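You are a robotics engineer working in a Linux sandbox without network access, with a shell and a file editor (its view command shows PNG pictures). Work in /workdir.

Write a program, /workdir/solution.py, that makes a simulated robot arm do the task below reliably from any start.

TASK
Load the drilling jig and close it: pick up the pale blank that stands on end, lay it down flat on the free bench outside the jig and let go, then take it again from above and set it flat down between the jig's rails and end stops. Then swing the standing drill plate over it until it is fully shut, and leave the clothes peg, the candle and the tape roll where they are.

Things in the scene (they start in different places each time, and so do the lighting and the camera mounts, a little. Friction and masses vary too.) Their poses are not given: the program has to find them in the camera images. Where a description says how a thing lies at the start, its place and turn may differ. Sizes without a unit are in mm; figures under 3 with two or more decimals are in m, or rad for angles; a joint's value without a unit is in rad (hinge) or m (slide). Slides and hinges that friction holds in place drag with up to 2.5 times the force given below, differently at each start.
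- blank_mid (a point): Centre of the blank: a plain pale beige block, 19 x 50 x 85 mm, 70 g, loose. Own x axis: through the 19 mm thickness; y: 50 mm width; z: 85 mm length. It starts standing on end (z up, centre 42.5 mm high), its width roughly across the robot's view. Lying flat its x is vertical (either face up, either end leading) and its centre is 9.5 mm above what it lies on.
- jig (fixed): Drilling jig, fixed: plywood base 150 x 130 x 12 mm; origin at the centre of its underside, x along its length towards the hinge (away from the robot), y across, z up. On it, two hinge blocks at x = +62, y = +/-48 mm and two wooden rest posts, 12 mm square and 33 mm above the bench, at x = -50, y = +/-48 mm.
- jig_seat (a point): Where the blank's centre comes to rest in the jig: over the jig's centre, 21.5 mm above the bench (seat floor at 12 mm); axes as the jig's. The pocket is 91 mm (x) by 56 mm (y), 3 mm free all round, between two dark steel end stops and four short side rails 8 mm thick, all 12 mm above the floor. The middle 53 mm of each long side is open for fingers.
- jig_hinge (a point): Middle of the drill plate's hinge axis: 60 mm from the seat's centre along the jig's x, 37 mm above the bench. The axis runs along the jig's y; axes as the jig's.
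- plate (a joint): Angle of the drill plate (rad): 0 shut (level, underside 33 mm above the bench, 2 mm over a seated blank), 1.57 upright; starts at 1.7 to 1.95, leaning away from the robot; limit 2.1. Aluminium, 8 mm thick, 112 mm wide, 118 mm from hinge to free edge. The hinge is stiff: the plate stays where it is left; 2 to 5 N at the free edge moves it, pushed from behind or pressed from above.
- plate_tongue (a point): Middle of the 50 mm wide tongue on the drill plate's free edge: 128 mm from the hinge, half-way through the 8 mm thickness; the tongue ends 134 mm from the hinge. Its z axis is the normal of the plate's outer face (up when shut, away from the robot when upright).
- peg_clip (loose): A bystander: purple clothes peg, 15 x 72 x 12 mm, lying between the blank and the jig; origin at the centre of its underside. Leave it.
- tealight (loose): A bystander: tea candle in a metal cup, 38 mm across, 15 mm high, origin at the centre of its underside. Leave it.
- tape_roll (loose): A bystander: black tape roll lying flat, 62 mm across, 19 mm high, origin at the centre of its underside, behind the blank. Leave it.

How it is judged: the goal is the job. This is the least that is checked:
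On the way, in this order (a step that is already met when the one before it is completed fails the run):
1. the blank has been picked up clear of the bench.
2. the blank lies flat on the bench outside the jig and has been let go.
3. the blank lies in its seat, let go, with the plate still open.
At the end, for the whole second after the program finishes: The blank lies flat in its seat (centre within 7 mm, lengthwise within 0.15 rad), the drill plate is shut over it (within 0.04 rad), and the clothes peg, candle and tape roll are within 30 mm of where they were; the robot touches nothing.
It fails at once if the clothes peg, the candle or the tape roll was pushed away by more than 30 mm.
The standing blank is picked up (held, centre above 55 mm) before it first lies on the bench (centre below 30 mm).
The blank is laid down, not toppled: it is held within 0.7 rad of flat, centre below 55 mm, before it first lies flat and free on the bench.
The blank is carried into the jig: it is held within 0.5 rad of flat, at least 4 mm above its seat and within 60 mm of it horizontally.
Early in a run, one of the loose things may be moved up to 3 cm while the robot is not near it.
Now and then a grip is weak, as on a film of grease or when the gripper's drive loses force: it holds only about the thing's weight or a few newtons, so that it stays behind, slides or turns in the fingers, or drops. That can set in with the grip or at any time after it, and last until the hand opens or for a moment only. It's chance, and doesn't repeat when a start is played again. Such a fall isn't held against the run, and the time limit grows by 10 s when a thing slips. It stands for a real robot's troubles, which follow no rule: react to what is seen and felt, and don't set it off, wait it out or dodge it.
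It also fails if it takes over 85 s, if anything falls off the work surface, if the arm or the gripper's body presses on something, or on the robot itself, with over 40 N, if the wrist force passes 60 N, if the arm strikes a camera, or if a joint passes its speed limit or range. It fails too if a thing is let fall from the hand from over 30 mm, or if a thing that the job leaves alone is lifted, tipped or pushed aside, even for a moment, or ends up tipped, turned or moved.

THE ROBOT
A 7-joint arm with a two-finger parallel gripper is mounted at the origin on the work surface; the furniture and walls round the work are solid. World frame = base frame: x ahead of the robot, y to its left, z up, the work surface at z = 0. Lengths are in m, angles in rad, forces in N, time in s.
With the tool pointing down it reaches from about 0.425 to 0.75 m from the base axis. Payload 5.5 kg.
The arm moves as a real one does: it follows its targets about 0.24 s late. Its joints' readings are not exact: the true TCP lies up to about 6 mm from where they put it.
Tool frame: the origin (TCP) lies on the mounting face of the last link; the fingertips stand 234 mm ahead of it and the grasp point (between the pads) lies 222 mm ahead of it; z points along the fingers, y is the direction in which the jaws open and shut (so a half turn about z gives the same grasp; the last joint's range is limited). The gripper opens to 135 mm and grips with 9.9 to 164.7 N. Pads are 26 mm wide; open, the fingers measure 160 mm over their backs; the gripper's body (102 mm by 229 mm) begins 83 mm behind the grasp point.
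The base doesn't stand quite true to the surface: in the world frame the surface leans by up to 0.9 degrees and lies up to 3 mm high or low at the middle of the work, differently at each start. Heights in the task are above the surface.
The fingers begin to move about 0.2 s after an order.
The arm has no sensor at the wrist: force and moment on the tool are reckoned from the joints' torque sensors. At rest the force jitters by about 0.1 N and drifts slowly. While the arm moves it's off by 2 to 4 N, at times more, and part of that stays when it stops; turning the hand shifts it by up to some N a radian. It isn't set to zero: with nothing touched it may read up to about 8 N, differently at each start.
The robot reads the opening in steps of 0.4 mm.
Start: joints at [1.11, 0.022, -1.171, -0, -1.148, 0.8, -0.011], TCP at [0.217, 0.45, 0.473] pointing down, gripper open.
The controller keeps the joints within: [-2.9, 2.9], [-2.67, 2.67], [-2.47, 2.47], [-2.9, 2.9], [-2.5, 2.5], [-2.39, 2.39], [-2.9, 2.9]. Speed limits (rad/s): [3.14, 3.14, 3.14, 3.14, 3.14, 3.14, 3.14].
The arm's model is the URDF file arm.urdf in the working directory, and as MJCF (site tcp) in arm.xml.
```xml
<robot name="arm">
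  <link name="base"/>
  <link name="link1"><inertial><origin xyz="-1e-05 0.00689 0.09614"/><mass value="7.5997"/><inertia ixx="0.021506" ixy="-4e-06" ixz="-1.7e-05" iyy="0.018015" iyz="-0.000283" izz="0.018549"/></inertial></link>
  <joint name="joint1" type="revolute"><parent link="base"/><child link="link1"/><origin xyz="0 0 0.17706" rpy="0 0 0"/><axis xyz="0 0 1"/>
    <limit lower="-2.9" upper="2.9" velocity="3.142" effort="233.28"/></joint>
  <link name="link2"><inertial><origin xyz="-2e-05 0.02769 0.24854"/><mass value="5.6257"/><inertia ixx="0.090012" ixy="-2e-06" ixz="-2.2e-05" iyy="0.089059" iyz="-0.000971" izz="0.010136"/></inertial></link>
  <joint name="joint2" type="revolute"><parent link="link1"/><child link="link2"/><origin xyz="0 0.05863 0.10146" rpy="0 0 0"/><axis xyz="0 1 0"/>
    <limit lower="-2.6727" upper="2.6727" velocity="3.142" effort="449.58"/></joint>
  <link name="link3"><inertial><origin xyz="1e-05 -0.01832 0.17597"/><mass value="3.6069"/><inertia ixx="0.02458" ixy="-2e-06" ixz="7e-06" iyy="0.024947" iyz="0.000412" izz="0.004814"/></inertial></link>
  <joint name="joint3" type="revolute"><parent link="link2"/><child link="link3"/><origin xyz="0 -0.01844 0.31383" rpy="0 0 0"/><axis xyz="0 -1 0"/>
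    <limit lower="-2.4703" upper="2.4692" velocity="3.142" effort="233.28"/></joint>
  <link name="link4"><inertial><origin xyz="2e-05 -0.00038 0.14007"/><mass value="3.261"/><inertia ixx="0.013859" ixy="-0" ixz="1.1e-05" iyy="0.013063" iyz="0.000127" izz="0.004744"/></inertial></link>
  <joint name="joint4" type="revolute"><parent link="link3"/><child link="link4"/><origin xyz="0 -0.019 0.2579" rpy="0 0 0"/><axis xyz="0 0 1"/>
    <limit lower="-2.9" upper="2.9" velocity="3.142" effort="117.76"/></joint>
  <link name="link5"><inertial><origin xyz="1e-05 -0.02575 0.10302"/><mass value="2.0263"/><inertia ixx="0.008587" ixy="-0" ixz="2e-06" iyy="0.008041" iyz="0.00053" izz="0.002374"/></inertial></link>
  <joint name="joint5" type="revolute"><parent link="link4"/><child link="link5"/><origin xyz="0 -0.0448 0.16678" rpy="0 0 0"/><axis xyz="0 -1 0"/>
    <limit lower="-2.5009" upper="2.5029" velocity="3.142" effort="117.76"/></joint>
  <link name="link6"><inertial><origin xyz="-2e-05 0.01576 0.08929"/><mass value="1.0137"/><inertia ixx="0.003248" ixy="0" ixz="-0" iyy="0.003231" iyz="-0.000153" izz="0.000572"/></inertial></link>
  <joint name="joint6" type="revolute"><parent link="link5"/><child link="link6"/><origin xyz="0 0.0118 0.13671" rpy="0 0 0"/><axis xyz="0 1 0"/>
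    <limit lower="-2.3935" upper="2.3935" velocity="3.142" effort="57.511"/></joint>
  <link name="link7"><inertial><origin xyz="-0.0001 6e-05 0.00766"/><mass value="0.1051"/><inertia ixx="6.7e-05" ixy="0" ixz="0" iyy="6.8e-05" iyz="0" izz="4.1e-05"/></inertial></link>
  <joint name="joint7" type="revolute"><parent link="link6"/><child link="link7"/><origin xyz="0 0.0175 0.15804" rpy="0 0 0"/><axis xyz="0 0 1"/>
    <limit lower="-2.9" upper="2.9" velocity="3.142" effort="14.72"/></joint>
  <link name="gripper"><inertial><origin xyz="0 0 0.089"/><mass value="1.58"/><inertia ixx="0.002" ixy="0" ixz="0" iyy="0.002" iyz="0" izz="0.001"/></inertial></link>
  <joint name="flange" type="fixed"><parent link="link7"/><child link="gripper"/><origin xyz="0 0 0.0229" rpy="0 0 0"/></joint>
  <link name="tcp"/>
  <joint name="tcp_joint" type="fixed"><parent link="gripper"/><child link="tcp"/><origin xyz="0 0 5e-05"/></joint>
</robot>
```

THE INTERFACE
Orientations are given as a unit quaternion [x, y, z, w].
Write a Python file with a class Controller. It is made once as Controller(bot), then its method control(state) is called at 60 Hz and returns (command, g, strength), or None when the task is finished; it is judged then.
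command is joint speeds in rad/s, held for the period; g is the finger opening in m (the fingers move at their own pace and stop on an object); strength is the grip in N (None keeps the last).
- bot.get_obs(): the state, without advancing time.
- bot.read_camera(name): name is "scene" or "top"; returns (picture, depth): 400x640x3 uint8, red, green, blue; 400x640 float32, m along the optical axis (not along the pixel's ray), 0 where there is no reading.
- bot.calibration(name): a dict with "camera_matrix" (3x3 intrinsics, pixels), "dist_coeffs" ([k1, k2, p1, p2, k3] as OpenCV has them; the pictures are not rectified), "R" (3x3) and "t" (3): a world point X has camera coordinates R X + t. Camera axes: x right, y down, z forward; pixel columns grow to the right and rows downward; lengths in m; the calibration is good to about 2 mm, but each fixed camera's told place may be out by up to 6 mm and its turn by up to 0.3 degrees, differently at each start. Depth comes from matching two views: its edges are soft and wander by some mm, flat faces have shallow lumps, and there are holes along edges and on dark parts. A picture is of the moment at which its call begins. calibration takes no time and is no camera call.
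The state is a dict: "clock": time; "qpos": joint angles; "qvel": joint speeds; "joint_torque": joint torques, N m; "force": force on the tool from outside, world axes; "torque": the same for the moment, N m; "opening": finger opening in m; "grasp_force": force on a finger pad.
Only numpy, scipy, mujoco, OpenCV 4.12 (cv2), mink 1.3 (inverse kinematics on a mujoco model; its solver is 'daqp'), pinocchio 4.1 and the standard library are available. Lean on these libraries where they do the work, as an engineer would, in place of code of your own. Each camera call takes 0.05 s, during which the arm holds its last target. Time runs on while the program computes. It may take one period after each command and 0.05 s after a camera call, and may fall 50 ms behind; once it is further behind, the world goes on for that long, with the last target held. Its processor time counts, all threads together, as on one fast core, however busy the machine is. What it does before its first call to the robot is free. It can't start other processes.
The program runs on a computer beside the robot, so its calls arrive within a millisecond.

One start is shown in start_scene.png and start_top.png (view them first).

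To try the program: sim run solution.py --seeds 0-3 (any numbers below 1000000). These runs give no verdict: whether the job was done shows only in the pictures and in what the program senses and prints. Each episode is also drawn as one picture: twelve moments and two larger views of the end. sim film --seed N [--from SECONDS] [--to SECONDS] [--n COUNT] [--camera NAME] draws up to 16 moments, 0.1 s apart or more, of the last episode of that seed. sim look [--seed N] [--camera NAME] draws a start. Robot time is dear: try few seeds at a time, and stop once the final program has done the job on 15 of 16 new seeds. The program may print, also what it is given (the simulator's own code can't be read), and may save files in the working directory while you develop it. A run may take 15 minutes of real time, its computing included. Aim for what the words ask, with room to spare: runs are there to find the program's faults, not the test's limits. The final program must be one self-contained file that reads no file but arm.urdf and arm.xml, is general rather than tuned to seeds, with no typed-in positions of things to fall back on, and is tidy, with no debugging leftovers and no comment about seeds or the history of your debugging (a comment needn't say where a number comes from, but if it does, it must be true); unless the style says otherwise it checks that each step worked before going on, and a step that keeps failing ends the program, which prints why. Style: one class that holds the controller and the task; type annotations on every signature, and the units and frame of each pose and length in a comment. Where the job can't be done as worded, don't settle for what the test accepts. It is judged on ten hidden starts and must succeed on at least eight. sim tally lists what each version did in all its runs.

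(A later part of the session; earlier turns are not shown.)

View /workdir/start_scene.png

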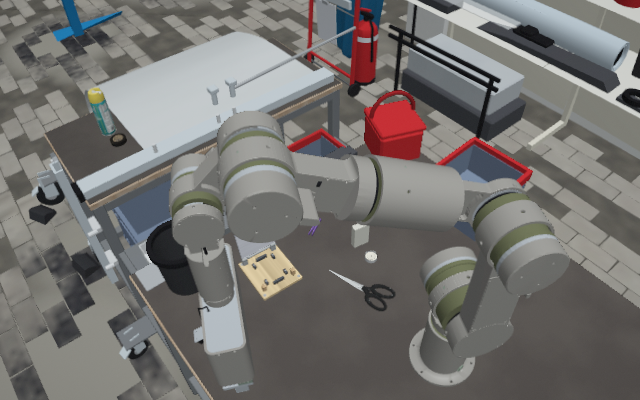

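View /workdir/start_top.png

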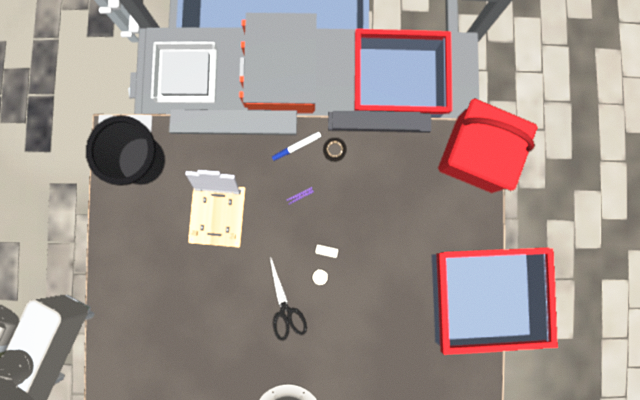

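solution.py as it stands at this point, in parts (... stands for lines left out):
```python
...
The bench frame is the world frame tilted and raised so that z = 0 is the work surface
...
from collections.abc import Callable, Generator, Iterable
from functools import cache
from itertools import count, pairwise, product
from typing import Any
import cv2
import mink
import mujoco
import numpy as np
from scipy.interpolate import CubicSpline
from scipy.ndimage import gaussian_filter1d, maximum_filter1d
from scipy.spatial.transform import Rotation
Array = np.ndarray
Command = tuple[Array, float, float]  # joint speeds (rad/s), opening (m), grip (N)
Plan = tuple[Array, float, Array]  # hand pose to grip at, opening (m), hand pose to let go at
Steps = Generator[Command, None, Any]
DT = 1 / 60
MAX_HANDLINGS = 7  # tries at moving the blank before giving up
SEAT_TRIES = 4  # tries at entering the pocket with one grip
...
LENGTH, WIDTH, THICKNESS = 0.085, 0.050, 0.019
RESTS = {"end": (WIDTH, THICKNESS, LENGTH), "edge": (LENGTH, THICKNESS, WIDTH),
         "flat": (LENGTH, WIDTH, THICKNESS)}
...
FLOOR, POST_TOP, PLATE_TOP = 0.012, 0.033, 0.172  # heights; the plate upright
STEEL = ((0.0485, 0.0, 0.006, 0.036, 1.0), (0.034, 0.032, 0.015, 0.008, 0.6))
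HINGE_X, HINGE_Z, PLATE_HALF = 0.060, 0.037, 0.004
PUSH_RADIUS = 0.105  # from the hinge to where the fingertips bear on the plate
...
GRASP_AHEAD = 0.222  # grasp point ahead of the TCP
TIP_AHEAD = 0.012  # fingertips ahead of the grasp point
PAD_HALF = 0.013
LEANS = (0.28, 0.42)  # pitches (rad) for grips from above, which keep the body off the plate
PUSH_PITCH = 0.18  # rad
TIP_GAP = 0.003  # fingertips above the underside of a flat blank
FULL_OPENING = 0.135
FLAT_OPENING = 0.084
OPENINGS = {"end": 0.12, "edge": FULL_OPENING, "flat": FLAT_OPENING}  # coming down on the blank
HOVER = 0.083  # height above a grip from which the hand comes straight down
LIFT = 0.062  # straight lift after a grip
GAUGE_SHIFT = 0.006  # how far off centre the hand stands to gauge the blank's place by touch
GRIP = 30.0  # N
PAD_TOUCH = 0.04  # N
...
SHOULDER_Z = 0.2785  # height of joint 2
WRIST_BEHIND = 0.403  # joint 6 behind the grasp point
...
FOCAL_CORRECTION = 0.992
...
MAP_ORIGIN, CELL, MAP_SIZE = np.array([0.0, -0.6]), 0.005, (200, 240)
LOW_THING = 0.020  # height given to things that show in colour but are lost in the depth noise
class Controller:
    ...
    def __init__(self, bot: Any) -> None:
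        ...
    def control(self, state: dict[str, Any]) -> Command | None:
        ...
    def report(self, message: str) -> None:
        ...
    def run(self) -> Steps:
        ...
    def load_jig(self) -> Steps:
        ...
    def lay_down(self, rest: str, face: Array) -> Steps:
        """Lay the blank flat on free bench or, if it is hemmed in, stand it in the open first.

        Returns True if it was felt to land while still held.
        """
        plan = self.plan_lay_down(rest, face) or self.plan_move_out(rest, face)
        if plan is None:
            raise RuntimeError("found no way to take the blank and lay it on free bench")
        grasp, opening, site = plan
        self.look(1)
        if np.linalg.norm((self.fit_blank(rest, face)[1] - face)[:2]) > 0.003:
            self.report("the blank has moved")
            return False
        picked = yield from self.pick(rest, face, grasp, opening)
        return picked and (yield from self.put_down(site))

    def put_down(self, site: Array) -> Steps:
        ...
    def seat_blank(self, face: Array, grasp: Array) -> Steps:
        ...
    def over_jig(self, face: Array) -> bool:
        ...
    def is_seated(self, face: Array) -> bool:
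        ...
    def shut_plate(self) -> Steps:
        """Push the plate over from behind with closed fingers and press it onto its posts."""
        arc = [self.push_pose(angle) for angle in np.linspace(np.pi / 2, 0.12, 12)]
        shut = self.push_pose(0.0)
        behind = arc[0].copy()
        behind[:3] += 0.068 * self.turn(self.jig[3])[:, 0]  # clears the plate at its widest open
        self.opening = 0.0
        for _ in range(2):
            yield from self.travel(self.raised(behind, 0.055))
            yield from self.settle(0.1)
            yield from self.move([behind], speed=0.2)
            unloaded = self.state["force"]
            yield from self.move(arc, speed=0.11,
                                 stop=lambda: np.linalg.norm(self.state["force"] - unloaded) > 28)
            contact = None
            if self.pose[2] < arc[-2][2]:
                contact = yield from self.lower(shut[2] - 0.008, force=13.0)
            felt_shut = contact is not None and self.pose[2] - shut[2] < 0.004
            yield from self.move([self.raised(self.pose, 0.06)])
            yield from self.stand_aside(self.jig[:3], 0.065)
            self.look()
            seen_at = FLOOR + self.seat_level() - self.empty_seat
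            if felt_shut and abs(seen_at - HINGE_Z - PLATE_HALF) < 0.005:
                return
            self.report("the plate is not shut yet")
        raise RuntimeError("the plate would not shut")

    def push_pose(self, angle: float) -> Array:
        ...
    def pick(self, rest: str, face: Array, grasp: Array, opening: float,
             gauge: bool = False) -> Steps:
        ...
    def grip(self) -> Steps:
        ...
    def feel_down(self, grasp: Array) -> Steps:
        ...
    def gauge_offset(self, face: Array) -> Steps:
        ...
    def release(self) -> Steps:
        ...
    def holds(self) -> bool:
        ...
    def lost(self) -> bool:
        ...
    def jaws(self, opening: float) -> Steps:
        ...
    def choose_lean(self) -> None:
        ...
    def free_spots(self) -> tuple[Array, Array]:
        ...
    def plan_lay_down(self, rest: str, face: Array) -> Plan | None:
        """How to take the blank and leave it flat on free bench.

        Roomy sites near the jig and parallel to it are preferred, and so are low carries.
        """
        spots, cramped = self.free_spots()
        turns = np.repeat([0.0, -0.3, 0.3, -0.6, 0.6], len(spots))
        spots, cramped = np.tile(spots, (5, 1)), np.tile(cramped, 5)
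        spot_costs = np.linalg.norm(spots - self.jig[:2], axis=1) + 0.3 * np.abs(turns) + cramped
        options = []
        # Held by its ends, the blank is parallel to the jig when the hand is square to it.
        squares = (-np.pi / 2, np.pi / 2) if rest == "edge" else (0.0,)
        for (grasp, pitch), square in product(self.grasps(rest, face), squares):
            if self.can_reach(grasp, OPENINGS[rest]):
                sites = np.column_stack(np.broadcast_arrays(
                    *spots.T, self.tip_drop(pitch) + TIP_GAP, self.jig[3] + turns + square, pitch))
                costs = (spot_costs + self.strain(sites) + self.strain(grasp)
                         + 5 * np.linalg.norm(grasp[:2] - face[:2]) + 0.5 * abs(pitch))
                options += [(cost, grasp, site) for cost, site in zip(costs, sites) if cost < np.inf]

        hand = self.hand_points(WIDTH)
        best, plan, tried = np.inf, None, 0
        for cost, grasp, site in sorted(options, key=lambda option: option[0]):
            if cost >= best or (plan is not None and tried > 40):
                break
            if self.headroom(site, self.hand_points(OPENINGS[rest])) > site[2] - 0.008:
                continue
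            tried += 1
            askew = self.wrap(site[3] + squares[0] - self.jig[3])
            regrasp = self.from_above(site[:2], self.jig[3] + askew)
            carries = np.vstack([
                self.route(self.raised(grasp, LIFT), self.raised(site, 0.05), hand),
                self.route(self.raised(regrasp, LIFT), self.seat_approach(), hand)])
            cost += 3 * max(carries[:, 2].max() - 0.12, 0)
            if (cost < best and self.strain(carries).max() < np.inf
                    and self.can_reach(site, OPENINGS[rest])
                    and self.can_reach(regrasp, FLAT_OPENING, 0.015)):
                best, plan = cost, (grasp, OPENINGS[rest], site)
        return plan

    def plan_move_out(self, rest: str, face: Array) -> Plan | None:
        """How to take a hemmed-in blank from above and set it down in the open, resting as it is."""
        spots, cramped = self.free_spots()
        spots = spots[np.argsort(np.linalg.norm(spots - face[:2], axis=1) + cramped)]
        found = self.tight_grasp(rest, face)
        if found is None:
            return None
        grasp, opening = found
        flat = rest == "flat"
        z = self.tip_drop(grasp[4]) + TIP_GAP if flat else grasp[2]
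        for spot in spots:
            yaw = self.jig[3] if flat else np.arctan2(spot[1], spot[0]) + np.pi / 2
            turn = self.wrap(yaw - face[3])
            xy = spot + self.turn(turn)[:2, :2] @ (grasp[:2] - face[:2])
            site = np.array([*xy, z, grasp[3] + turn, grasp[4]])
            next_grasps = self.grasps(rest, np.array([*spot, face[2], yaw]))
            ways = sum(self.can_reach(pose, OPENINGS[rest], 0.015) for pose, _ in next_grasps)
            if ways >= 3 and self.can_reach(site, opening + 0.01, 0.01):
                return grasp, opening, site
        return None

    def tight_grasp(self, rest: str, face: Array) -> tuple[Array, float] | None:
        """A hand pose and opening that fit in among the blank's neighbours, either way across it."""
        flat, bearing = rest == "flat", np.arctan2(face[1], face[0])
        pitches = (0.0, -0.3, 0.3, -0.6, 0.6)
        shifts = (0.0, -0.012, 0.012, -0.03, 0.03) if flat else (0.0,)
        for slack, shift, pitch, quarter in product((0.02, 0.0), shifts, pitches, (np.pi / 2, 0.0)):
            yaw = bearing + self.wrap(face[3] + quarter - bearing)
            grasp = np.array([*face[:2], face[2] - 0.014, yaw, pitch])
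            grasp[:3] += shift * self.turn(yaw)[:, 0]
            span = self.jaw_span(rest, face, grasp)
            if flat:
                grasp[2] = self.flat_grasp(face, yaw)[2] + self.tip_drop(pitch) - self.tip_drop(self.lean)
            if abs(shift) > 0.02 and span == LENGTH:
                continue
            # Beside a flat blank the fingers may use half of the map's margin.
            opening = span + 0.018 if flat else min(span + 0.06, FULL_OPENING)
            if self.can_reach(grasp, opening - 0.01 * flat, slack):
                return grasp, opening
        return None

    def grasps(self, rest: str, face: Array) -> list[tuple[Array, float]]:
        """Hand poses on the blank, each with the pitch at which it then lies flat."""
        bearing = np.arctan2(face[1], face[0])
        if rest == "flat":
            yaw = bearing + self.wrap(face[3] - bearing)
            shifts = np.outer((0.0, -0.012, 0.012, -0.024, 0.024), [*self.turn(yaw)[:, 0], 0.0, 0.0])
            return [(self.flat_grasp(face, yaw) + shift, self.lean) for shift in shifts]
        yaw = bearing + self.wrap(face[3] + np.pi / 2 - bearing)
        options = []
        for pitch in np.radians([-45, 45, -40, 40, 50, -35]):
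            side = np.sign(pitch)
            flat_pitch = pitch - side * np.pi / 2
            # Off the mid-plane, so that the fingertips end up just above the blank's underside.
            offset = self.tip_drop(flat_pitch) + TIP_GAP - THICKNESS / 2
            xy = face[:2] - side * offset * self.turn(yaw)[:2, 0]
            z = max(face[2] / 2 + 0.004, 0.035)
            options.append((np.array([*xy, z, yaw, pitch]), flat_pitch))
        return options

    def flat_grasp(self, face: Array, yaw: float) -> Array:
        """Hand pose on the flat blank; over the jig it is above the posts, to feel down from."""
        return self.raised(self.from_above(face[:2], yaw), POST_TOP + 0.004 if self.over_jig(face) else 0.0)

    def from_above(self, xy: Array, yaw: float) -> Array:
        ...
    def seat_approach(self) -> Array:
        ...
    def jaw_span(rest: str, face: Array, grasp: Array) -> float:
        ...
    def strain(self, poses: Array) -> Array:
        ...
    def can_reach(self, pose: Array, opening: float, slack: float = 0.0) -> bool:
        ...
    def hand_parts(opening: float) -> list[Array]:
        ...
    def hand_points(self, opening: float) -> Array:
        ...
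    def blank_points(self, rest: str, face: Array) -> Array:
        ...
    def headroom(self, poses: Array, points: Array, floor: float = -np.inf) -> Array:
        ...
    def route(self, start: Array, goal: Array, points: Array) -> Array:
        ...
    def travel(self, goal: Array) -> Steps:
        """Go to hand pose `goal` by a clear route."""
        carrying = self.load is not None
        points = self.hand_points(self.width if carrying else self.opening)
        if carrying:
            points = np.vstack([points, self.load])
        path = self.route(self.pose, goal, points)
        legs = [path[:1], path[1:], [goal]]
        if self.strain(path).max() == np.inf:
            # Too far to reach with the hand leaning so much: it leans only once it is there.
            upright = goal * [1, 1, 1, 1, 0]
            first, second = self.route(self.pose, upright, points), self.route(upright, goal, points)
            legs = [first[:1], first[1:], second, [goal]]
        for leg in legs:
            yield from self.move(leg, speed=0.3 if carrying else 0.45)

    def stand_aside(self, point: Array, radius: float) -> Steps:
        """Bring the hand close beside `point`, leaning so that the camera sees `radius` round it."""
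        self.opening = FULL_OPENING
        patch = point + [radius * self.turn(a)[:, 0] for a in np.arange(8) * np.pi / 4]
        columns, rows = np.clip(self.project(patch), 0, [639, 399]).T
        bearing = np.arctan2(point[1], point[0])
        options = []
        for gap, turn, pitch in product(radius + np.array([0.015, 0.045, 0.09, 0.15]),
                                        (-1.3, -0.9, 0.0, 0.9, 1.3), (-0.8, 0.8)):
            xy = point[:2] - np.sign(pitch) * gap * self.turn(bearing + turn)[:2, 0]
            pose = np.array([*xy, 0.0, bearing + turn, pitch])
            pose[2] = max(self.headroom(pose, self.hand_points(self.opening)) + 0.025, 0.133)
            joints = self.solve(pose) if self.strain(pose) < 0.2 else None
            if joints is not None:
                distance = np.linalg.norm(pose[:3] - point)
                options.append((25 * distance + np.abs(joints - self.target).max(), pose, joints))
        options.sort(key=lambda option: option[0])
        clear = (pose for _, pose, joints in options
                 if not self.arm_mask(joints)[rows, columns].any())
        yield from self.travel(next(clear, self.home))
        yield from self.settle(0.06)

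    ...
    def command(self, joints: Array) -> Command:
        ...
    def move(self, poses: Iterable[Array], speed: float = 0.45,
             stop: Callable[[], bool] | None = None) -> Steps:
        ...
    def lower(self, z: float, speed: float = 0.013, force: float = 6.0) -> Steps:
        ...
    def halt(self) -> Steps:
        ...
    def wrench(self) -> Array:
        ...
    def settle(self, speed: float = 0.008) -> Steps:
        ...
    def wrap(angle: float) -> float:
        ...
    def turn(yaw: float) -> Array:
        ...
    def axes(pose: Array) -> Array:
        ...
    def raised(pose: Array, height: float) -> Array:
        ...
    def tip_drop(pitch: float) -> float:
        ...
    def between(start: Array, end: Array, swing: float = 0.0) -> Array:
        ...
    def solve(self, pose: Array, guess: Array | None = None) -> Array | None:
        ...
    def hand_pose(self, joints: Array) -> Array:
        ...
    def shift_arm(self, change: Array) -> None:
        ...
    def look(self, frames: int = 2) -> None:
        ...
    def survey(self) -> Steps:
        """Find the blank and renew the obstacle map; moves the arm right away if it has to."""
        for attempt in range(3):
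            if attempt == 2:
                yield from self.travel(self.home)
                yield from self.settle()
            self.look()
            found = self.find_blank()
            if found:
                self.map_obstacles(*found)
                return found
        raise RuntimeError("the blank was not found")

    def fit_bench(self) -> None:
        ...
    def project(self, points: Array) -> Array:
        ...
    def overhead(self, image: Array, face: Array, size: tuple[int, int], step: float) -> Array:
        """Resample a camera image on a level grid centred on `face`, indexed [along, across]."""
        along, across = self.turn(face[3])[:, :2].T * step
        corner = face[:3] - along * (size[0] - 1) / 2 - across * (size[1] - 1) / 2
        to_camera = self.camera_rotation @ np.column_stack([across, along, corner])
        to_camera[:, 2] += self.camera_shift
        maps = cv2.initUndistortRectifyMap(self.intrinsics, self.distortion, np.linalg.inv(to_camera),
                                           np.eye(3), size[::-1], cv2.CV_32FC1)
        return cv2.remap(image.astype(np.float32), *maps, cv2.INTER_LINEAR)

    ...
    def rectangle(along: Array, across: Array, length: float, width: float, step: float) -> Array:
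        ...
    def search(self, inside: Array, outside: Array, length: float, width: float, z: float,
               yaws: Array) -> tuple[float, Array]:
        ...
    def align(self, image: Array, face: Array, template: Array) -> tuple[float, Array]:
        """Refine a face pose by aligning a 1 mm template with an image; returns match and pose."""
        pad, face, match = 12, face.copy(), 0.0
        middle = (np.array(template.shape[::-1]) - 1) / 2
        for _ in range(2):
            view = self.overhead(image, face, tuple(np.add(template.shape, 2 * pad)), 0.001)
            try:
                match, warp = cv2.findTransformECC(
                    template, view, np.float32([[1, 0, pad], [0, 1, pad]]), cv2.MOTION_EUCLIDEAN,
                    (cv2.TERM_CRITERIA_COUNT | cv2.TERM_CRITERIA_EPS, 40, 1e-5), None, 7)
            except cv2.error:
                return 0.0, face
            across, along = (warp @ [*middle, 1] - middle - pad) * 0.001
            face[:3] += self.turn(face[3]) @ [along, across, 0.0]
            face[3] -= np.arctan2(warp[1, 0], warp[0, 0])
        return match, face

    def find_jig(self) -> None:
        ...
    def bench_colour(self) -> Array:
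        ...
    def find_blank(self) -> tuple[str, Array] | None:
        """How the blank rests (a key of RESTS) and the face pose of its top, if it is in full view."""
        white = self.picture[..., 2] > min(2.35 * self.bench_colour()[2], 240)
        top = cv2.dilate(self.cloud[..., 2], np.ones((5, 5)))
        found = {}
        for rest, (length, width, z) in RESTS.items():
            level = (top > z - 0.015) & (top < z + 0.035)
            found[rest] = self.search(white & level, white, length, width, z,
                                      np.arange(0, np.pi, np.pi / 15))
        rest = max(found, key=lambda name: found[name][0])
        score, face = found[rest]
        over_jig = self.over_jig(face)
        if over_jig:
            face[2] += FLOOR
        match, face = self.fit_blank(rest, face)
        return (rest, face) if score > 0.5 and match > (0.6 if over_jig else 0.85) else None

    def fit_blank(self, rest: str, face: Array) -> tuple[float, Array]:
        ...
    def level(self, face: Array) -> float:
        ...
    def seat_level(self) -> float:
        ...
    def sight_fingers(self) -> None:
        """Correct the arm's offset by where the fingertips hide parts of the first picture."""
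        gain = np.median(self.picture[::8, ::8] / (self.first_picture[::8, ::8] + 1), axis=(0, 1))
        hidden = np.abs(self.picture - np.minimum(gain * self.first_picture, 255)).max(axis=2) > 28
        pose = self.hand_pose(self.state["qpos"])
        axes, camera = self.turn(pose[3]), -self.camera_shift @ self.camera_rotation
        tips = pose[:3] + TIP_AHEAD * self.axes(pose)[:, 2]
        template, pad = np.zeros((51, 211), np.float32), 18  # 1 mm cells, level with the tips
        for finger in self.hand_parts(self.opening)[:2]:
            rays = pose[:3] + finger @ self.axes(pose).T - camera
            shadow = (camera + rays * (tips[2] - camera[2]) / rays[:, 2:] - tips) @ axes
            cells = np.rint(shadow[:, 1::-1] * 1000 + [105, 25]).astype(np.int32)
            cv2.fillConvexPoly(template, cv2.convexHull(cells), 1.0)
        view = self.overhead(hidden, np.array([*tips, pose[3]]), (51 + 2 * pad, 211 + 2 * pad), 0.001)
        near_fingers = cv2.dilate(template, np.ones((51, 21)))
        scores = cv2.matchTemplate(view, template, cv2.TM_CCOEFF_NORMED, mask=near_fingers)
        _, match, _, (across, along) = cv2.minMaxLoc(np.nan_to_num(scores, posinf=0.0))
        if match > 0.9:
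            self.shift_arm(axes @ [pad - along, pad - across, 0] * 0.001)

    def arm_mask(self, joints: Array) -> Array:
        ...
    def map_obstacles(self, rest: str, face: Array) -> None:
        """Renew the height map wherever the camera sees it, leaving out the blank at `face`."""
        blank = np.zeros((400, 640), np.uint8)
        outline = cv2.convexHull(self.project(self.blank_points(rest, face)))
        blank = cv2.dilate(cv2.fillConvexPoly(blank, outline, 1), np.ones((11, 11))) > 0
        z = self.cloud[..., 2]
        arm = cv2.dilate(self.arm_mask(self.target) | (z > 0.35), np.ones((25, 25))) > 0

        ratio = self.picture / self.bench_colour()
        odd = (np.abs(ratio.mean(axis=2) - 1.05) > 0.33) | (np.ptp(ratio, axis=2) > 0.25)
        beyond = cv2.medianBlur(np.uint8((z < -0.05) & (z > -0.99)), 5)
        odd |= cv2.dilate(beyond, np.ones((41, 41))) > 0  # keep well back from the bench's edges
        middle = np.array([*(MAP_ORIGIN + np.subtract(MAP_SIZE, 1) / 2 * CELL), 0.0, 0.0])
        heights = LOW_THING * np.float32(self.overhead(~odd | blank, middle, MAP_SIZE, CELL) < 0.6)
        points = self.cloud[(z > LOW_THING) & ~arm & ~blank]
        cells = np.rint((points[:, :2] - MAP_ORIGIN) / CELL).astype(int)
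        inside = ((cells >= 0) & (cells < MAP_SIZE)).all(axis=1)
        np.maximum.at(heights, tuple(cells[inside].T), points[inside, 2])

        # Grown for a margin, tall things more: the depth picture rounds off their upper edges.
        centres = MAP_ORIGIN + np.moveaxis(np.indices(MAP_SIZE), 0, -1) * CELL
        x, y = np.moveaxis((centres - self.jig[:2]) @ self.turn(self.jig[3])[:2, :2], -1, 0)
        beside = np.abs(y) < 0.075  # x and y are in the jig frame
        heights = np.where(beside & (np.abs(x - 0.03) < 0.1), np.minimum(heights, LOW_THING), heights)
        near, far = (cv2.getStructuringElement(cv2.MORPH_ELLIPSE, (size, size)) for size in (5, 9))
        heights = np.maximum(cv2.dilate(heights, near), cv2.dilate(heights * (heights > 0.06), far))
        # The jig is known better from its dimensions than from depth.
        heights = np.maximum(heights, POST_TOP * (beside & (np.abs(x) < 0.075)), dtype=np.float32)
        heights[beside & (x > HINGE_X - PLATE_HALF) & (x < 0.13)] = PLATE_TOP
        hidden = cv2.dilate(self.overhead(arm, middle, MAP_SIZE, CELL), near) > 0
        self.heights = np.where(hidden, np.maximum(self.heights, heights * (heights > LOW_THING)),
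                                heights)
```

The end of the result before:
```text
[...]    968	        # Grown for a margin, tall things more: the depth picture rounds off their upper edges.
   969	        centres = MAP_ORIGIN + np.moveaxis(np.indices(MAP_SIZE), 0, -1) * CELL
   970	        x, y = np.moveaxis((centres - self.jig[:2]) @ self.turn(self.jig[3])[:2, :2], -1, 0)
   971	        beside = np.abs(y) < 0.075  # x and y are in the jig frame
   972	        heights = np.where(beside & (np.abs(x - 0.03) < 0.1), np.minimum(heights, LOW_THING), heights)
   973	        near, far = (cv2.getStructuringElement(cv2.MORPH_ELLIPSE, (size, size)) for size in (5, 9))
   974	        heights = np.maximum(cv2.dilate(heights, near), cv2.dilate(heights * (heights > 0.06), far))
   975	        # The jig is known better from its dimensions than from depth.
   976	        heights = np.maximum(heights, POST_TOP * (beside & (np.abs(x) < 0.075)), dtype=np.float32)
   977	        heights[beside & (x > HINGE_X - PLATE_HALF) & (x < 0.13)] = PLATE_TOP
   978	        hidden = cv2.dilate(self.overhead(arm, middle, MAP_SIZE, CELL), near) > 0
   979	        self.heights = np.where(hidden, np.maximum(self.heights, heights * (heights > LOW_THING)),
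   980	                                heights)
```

```bash
cd /workdir && sed -n 256,272p solution.py; awk 'length>100{print FILENAME": "FNR}' solution.py; diff solution.py with_prints.py; cat devtail.py; sim tally | tail -30
```

```text
            self.report("the plate is not shut yet")
        raise RuntimeError("the plate would not shut")

    def push_pose(self, angle: float) -> Array:
        """Hand pose whose leading fingertip edge lies on the outer face of the plate at `angle`."""
        c, s = np.cos(angle), np.sin(angle)
        contact = np.array([HINGE_X - PUSH_RADIUS * c + PLATE_HALF * s, 0.0,
                            HINGE_Z + PUSH_RADIUS * s + PLATE_HALF * c])  # jig frame
        pose = np.array([*self.jig[:2], 0.0, self.jig[3], PUSH_PITCH])
        pose[:3] += self.turn(self.jig[3]) @ contact - self.axes(pose) @ [PAD_HALF, 0.0, TIP_AHEAD]
        return pose

    # ---------------------------------------------------------------- handling

    def pick(self, rest: str, face: Array, grasp: Array, opening: float,
             gauge: bool = False) -> Steps:
        """Grip the blank at hand pose `grasp` and lift it; True if it came along."""
solution.py: 401
solution.py: 424
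solution.py: 445
solution.py: 455
solution.py: 469
solution.py: 485
solution.py: 580
solution.py: 586
solution.py: 813
solution.py: 884
solution.py: 930
solution.py: 972
154c154
<             self.report(f"blank seen ({rest}) at {face.round(3)}")
---
>             self.report(f"blank seen: {rest} at {face.round(4)}")
175a176
>         self.report(f"grasp {grasp.round(3)} site {site.round(3)}")
189a191
>         self.report(f"touch {landed} {self.pose[2] - site[2]:.4f}")
210a213
>             self.report(f"seat touch {contact} {short:.4f} {self.holds()}")
228a232
>         self.report(f"in jig frame {offset.round(4)} rise {self.seat_level() - self.empty_seat:.4f}")
249a254
>             self.report(f"plate touch {contact} {self.pose[2] - shut[2]:.4f}")
253a259
>             self.report(f"plate seen {seen_at:.4f}")
304a311
>             self.report(f"gripped {self.state['opening']:.4f} {self.state['grasp_force']:.1f}")
315a323
>         self.report(f"feel {tips:.4f}")
337a346
>                 self.report(f"gauge {error:.4f} {self.state['grasp_force']:.2f}")
878c887
<         self.report(f"jig found at {self.jig.round(3)}")
---
>         self.report(f"jig {self.jig.round(4)} match {match:.2f}")
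897a907
>         self.report(f"scores { {k: round(v[0], 2) for k, v in found.items()} } match {match:.2f}")
933a944
>         self.report(f"fingers {match:.2f} {axes @ [pad - along, pad - across, 0]}")

import pickle as _pk, time as _tm
_Base = Controller
class Controller(_Base):
    def __init__(s, bot):
        s.log=[]; s.looks=[]; super().__init__(bot)
    def look(s, frames=2):
        super().look(frames); s.looks.append(dict(t=s.state['clock'],pic=s.picture.astype('f2'),cloud=s.cloud.astype('f2'),target=s.target.copy(),R=s.camera_rotation,T=s.camera_shift,H=s.heights))
    def control(s, st):
        try: r=super().control(st)
        except Exception:
            import traceback; print(traceback.format_exc()); r=None
        s.log.append(np.r_[st['clock'],st['qpos'],s.target,st['force'],st['torque'],st['opening'],st['grasp_force'],st['qvel'],s.arm_offset,st['joint_torque']])
        if r is None:
            f='/workdir/data/r_%d.pkl'%(_tm.time()*1000%1e8); print(f)
            _pk.dump(dict(log=np.array(s.log),looks=s.looks,jig=s.jig,Rb=s.bench_rotation,cal=s.bot.calibration('top')),open(f,'wb'))
        return r
versions 1-8: 45 runs
version 9, dev.py: 4 runs, on seeds 1-4; peak wrist force 27 N, highest fall 3 mm, largest shift of a thing to be left alone 0 mm
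version 10, dev.py: 4 runs, on seeds 3,5-7; peak wrist force 26 N, highest fall 3 mm, largest shift of a thing to be left alone 0 mm
version 11, c3.py: 2 runs, on seeds 3,7; peak wrist force 2 N, highest fall 0 mm, largest shift of a thing to be left alone 0 mm
version 12, dev.py: 4 runs, on seeds 5-8; peak wrist force 28 N, highest fall 0 mm, largest shift of a thing to be left alone 0 mm
version 13, dev.py: 6 runs, on seeds 11,13,17,23,25,30; peak wrist force 42 N, highest fall 14 mm, largest shift of a thing to be left alone 0 mm
version 14, dev.py: 4 runs, on seeds 4,13,23,25; peak wrist force 27 N, highest fall 0 mm, largest shift of a thing to be left alone 0 mm
version 15, t_a.py: 1 runs, on seeds 7; peak wrist force 2 N, highest fall 25 mm, largest shift of a thing to be left alone 0 mm
version 16, t_b.py: 1 runs, on seeds 5; peak wrist force 27 N, highest fall 30 mm, largest shift of a thing to be left alone 0 mm
version 17, t_c.py: 1 runs, on seeds 8; peak wrist force 24 N, highest fall 37 mm, largest shift of a thing to be left alone 0 mm
version 18, t_aim.py: 1 runs, on seeds 25; peak wrist force 24 N, highest fall 5 mm, largest shift of a thing to be left alone 0 mm
version 19, t_a.py: 2 runs, on seeds 5,7; peak wrist force 27 N, highest fall 32 mm, largest shift of a thing to be left alone 0 mm
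version 20, t_b.py: 1 runs, on seeds 13; peak wrist force 15 N, highest fall 39 mm, largest shift of a thing to be left alone 0 mm
The program as it stands hasn't run.
```

```bash
cd /workdir && cat > tidy.py <<'EOF'
R = [
("""        self.opening = 0.0
        for _ in range(2):
""","""        for _ in range(2):
            self.opening = 0.0
"""),
("or, if it is hemmed in, stand it in the open first.","or, if it is hemmed in, move it into the open first."),
("""                options += [(cost, grasp, site) for cost, site in zip(costs, sites) if cost < np.inf]
""","""                options += [(cost, grasp, site) for cost, site in zip(costs, sites)
                            if cost < np.inf]
"""),
("How to take a hemmed-in blank from above and set it down in the open, resting as it is.","How to lift a hemmed-in blank from above and set it in the open, resting as it is."),
("A hand pose and opening that fit in among the blank's neighbours, either way across it.","A hand pose and opening that fit among the blank's neighbours, either way across it."),
("""                grasp[2] = self.flat_grasp(face, yaw)[2] + self.tip_drop(pitch) - self.tip_drop(self.lean)
""","""                grasp[2] = (self.flat_grasp(face, yaw)[2]
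                            + self.tip_drop(pitch) - self.tip_drop(self.lean))
"""),
("""            shifts = np.outer((0.0, -0.012, 0.012, -0.024, 0.024), [*self.turn(yaw)[:, 0], 0.0, 0.0])
            return [(self.flat_grasp(face, yaw) + shift, self.lean) for shift in shifts]
""","""            along = np.array([*self.turn(yaw)[:, 0], 0.0, 0.0])
            return [(self.flat_grasp(face, yaw) + shift * along, self.lean)
                    for shift in (0.0, -0.012, 0.012, -0.024, 0.024)]
"""),
("""        return self.raised(self.from_above(face[:2], yaw), POST_TOP + 0.004 if self.over_jig(face) else 0.0)
""","""        height = POST_TOP + 0.004 if self.over_jig(face) else 0.0
        return self.raised(self.from_above(face[:2], yaw), height)
"""),
("""            first, second = self.route(self.pose, upright, points), self.route(upright, goal, points)
            legs = [first[:1], first[1:], second, [goal]]
""","""            path = self.route(self.pose, upright, points)
            legs = [path[:1], path[1:], self.route(upright, goal, points), [goal]]
"""),
("Bring the hand close beside `point`, leaning so that the camera sees `radius` round it.","Bring the hand close by `point`, leaning so that the camera sees `radius` round it."),
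("Find the blank and renew the obstacle map; moves the arm right away if it has to.","Find the blank and renew the obstacle map, taking the arm home if it hides the view."),
("""        maps = cv2.initUndistortRectifyMap(self.intrinsics, self.distortion, np.linalg.inv(to_camera),
                                           np.eye(3), size[::-1], cv2.CV_32FC1)
""","""        maps = cv2.initUndistortRectifyMap(
            self.intrinsics, self.distortion, np.linalg.inv(to_camera), np.eye(3), size[::-1],
            cv2.CV_32FC1)
"""),
("How the blank rests (a key of RESTS) and the face pose of its top, if it is in full view.","How the blank rests (a key of RESTS) and the face pose of its top, if in full view."),
("""        view = self.overhead(hidden, np.array([*tips, pose[3]]), (51 + 2 * pad, 211 + 2 * pad), 0.001)
""","""        size = tuple(np.add(template.shape, 2 * pad))
        view = self.overhead(hidden, np.array([*tips, pose[3]]), size, 0.001)
"""),
("""        # Grown for a margin, tall things more: the depth picture rounds off their upper edges.
        centres""","""        # The jig is known better from its dimensions than from depth, and is drawn in below.
        centres"""),
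("""        heights = np.where(beside & (np.abs(x - 0.03) < 0.1), np.minimum(heights, LOW_THING), heights)
""","""        on_jig = beside & (np.abs(x - 0.03) < 0.1)
        heights[on_jig] = np.minimum(heights[on_jig], LOW_THING)
        # Grown for a margin, tall things more: the depth picture rounds off their upper edges.
"""),
("""        # The jig is known better from its dimensions than from depth.
""",""),
]
for f in ("solution.py","with_prints.py"):
    s=open(f).read()
    for a,b in R:
        assert s.count(a)==1,(f,a)
        s=s.replace(a,b)
    open(f,'w').write(s)
EOF
python3 tidy.py; awk 'length>100{print FILENAME": "FNR}' solution.py; export OMP_NUM_THREADS=1 OPENBLAS_NUM_THREADS=1; N=2 python3 off2.py > off2.out 2>&1; grep -c FAIL off2.out; tail -5 off2.out | cut -c1-200; grep -n "Traceback" off2.out | head -3
```

```text
0
93709 T37 cpu2.1 v1.5 a12 zc0.11 d0.44 q3 -1.99 q5 -1.35 q7 2.0 lean0.28 jig[ 0.48  0.21 -0.07] [ 0.488 -0.093  0.085  1.07 ] v0.07 v0.14 v0.14 v0.15
68228 T40 cpu2.2 v1.5 a8 zc0.11 d0.34 q3 -2.24 q5 -1.35 q7 1.9 lean0.42 jig[0.57 0.18 0.07] [ 0.62  -0.115  0.085  1.319] v0.07 v0.14 v0.14 v0.15
68228 T37 cpu2.1 v1.5 a5 zc0.11 d0.40 q3 -2.17 q5 -1.28 q7 1.9 lean0.42 jig[0.57 0.18 0.07] [ 0.447 -0.08   0.085  1.33 ] v0.07 v0.14 v0.14 v0.15
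12317 T49 cpu2.3 v1.5 a7 zc0.13 d0.45 q3 -1.93 q5 -1.32 q7 2.2 lean0.42 jig[0.57 0.2  0.01] [ 0.477 -0.33   0.085  1.794] v0.07 v0.07 v0.14 v0.14 v0.15
12317 T37 cpu2.1 v1.5 a6 zc0.11 d0.40 q3 -2.15 q5 -1.32 q7 1.9 lean0.42 jig[0.57 0.2  0.01] [ 0.483 -0.07   0.085  1.302] v0.07 v0.14 v0.14 v0.15
```

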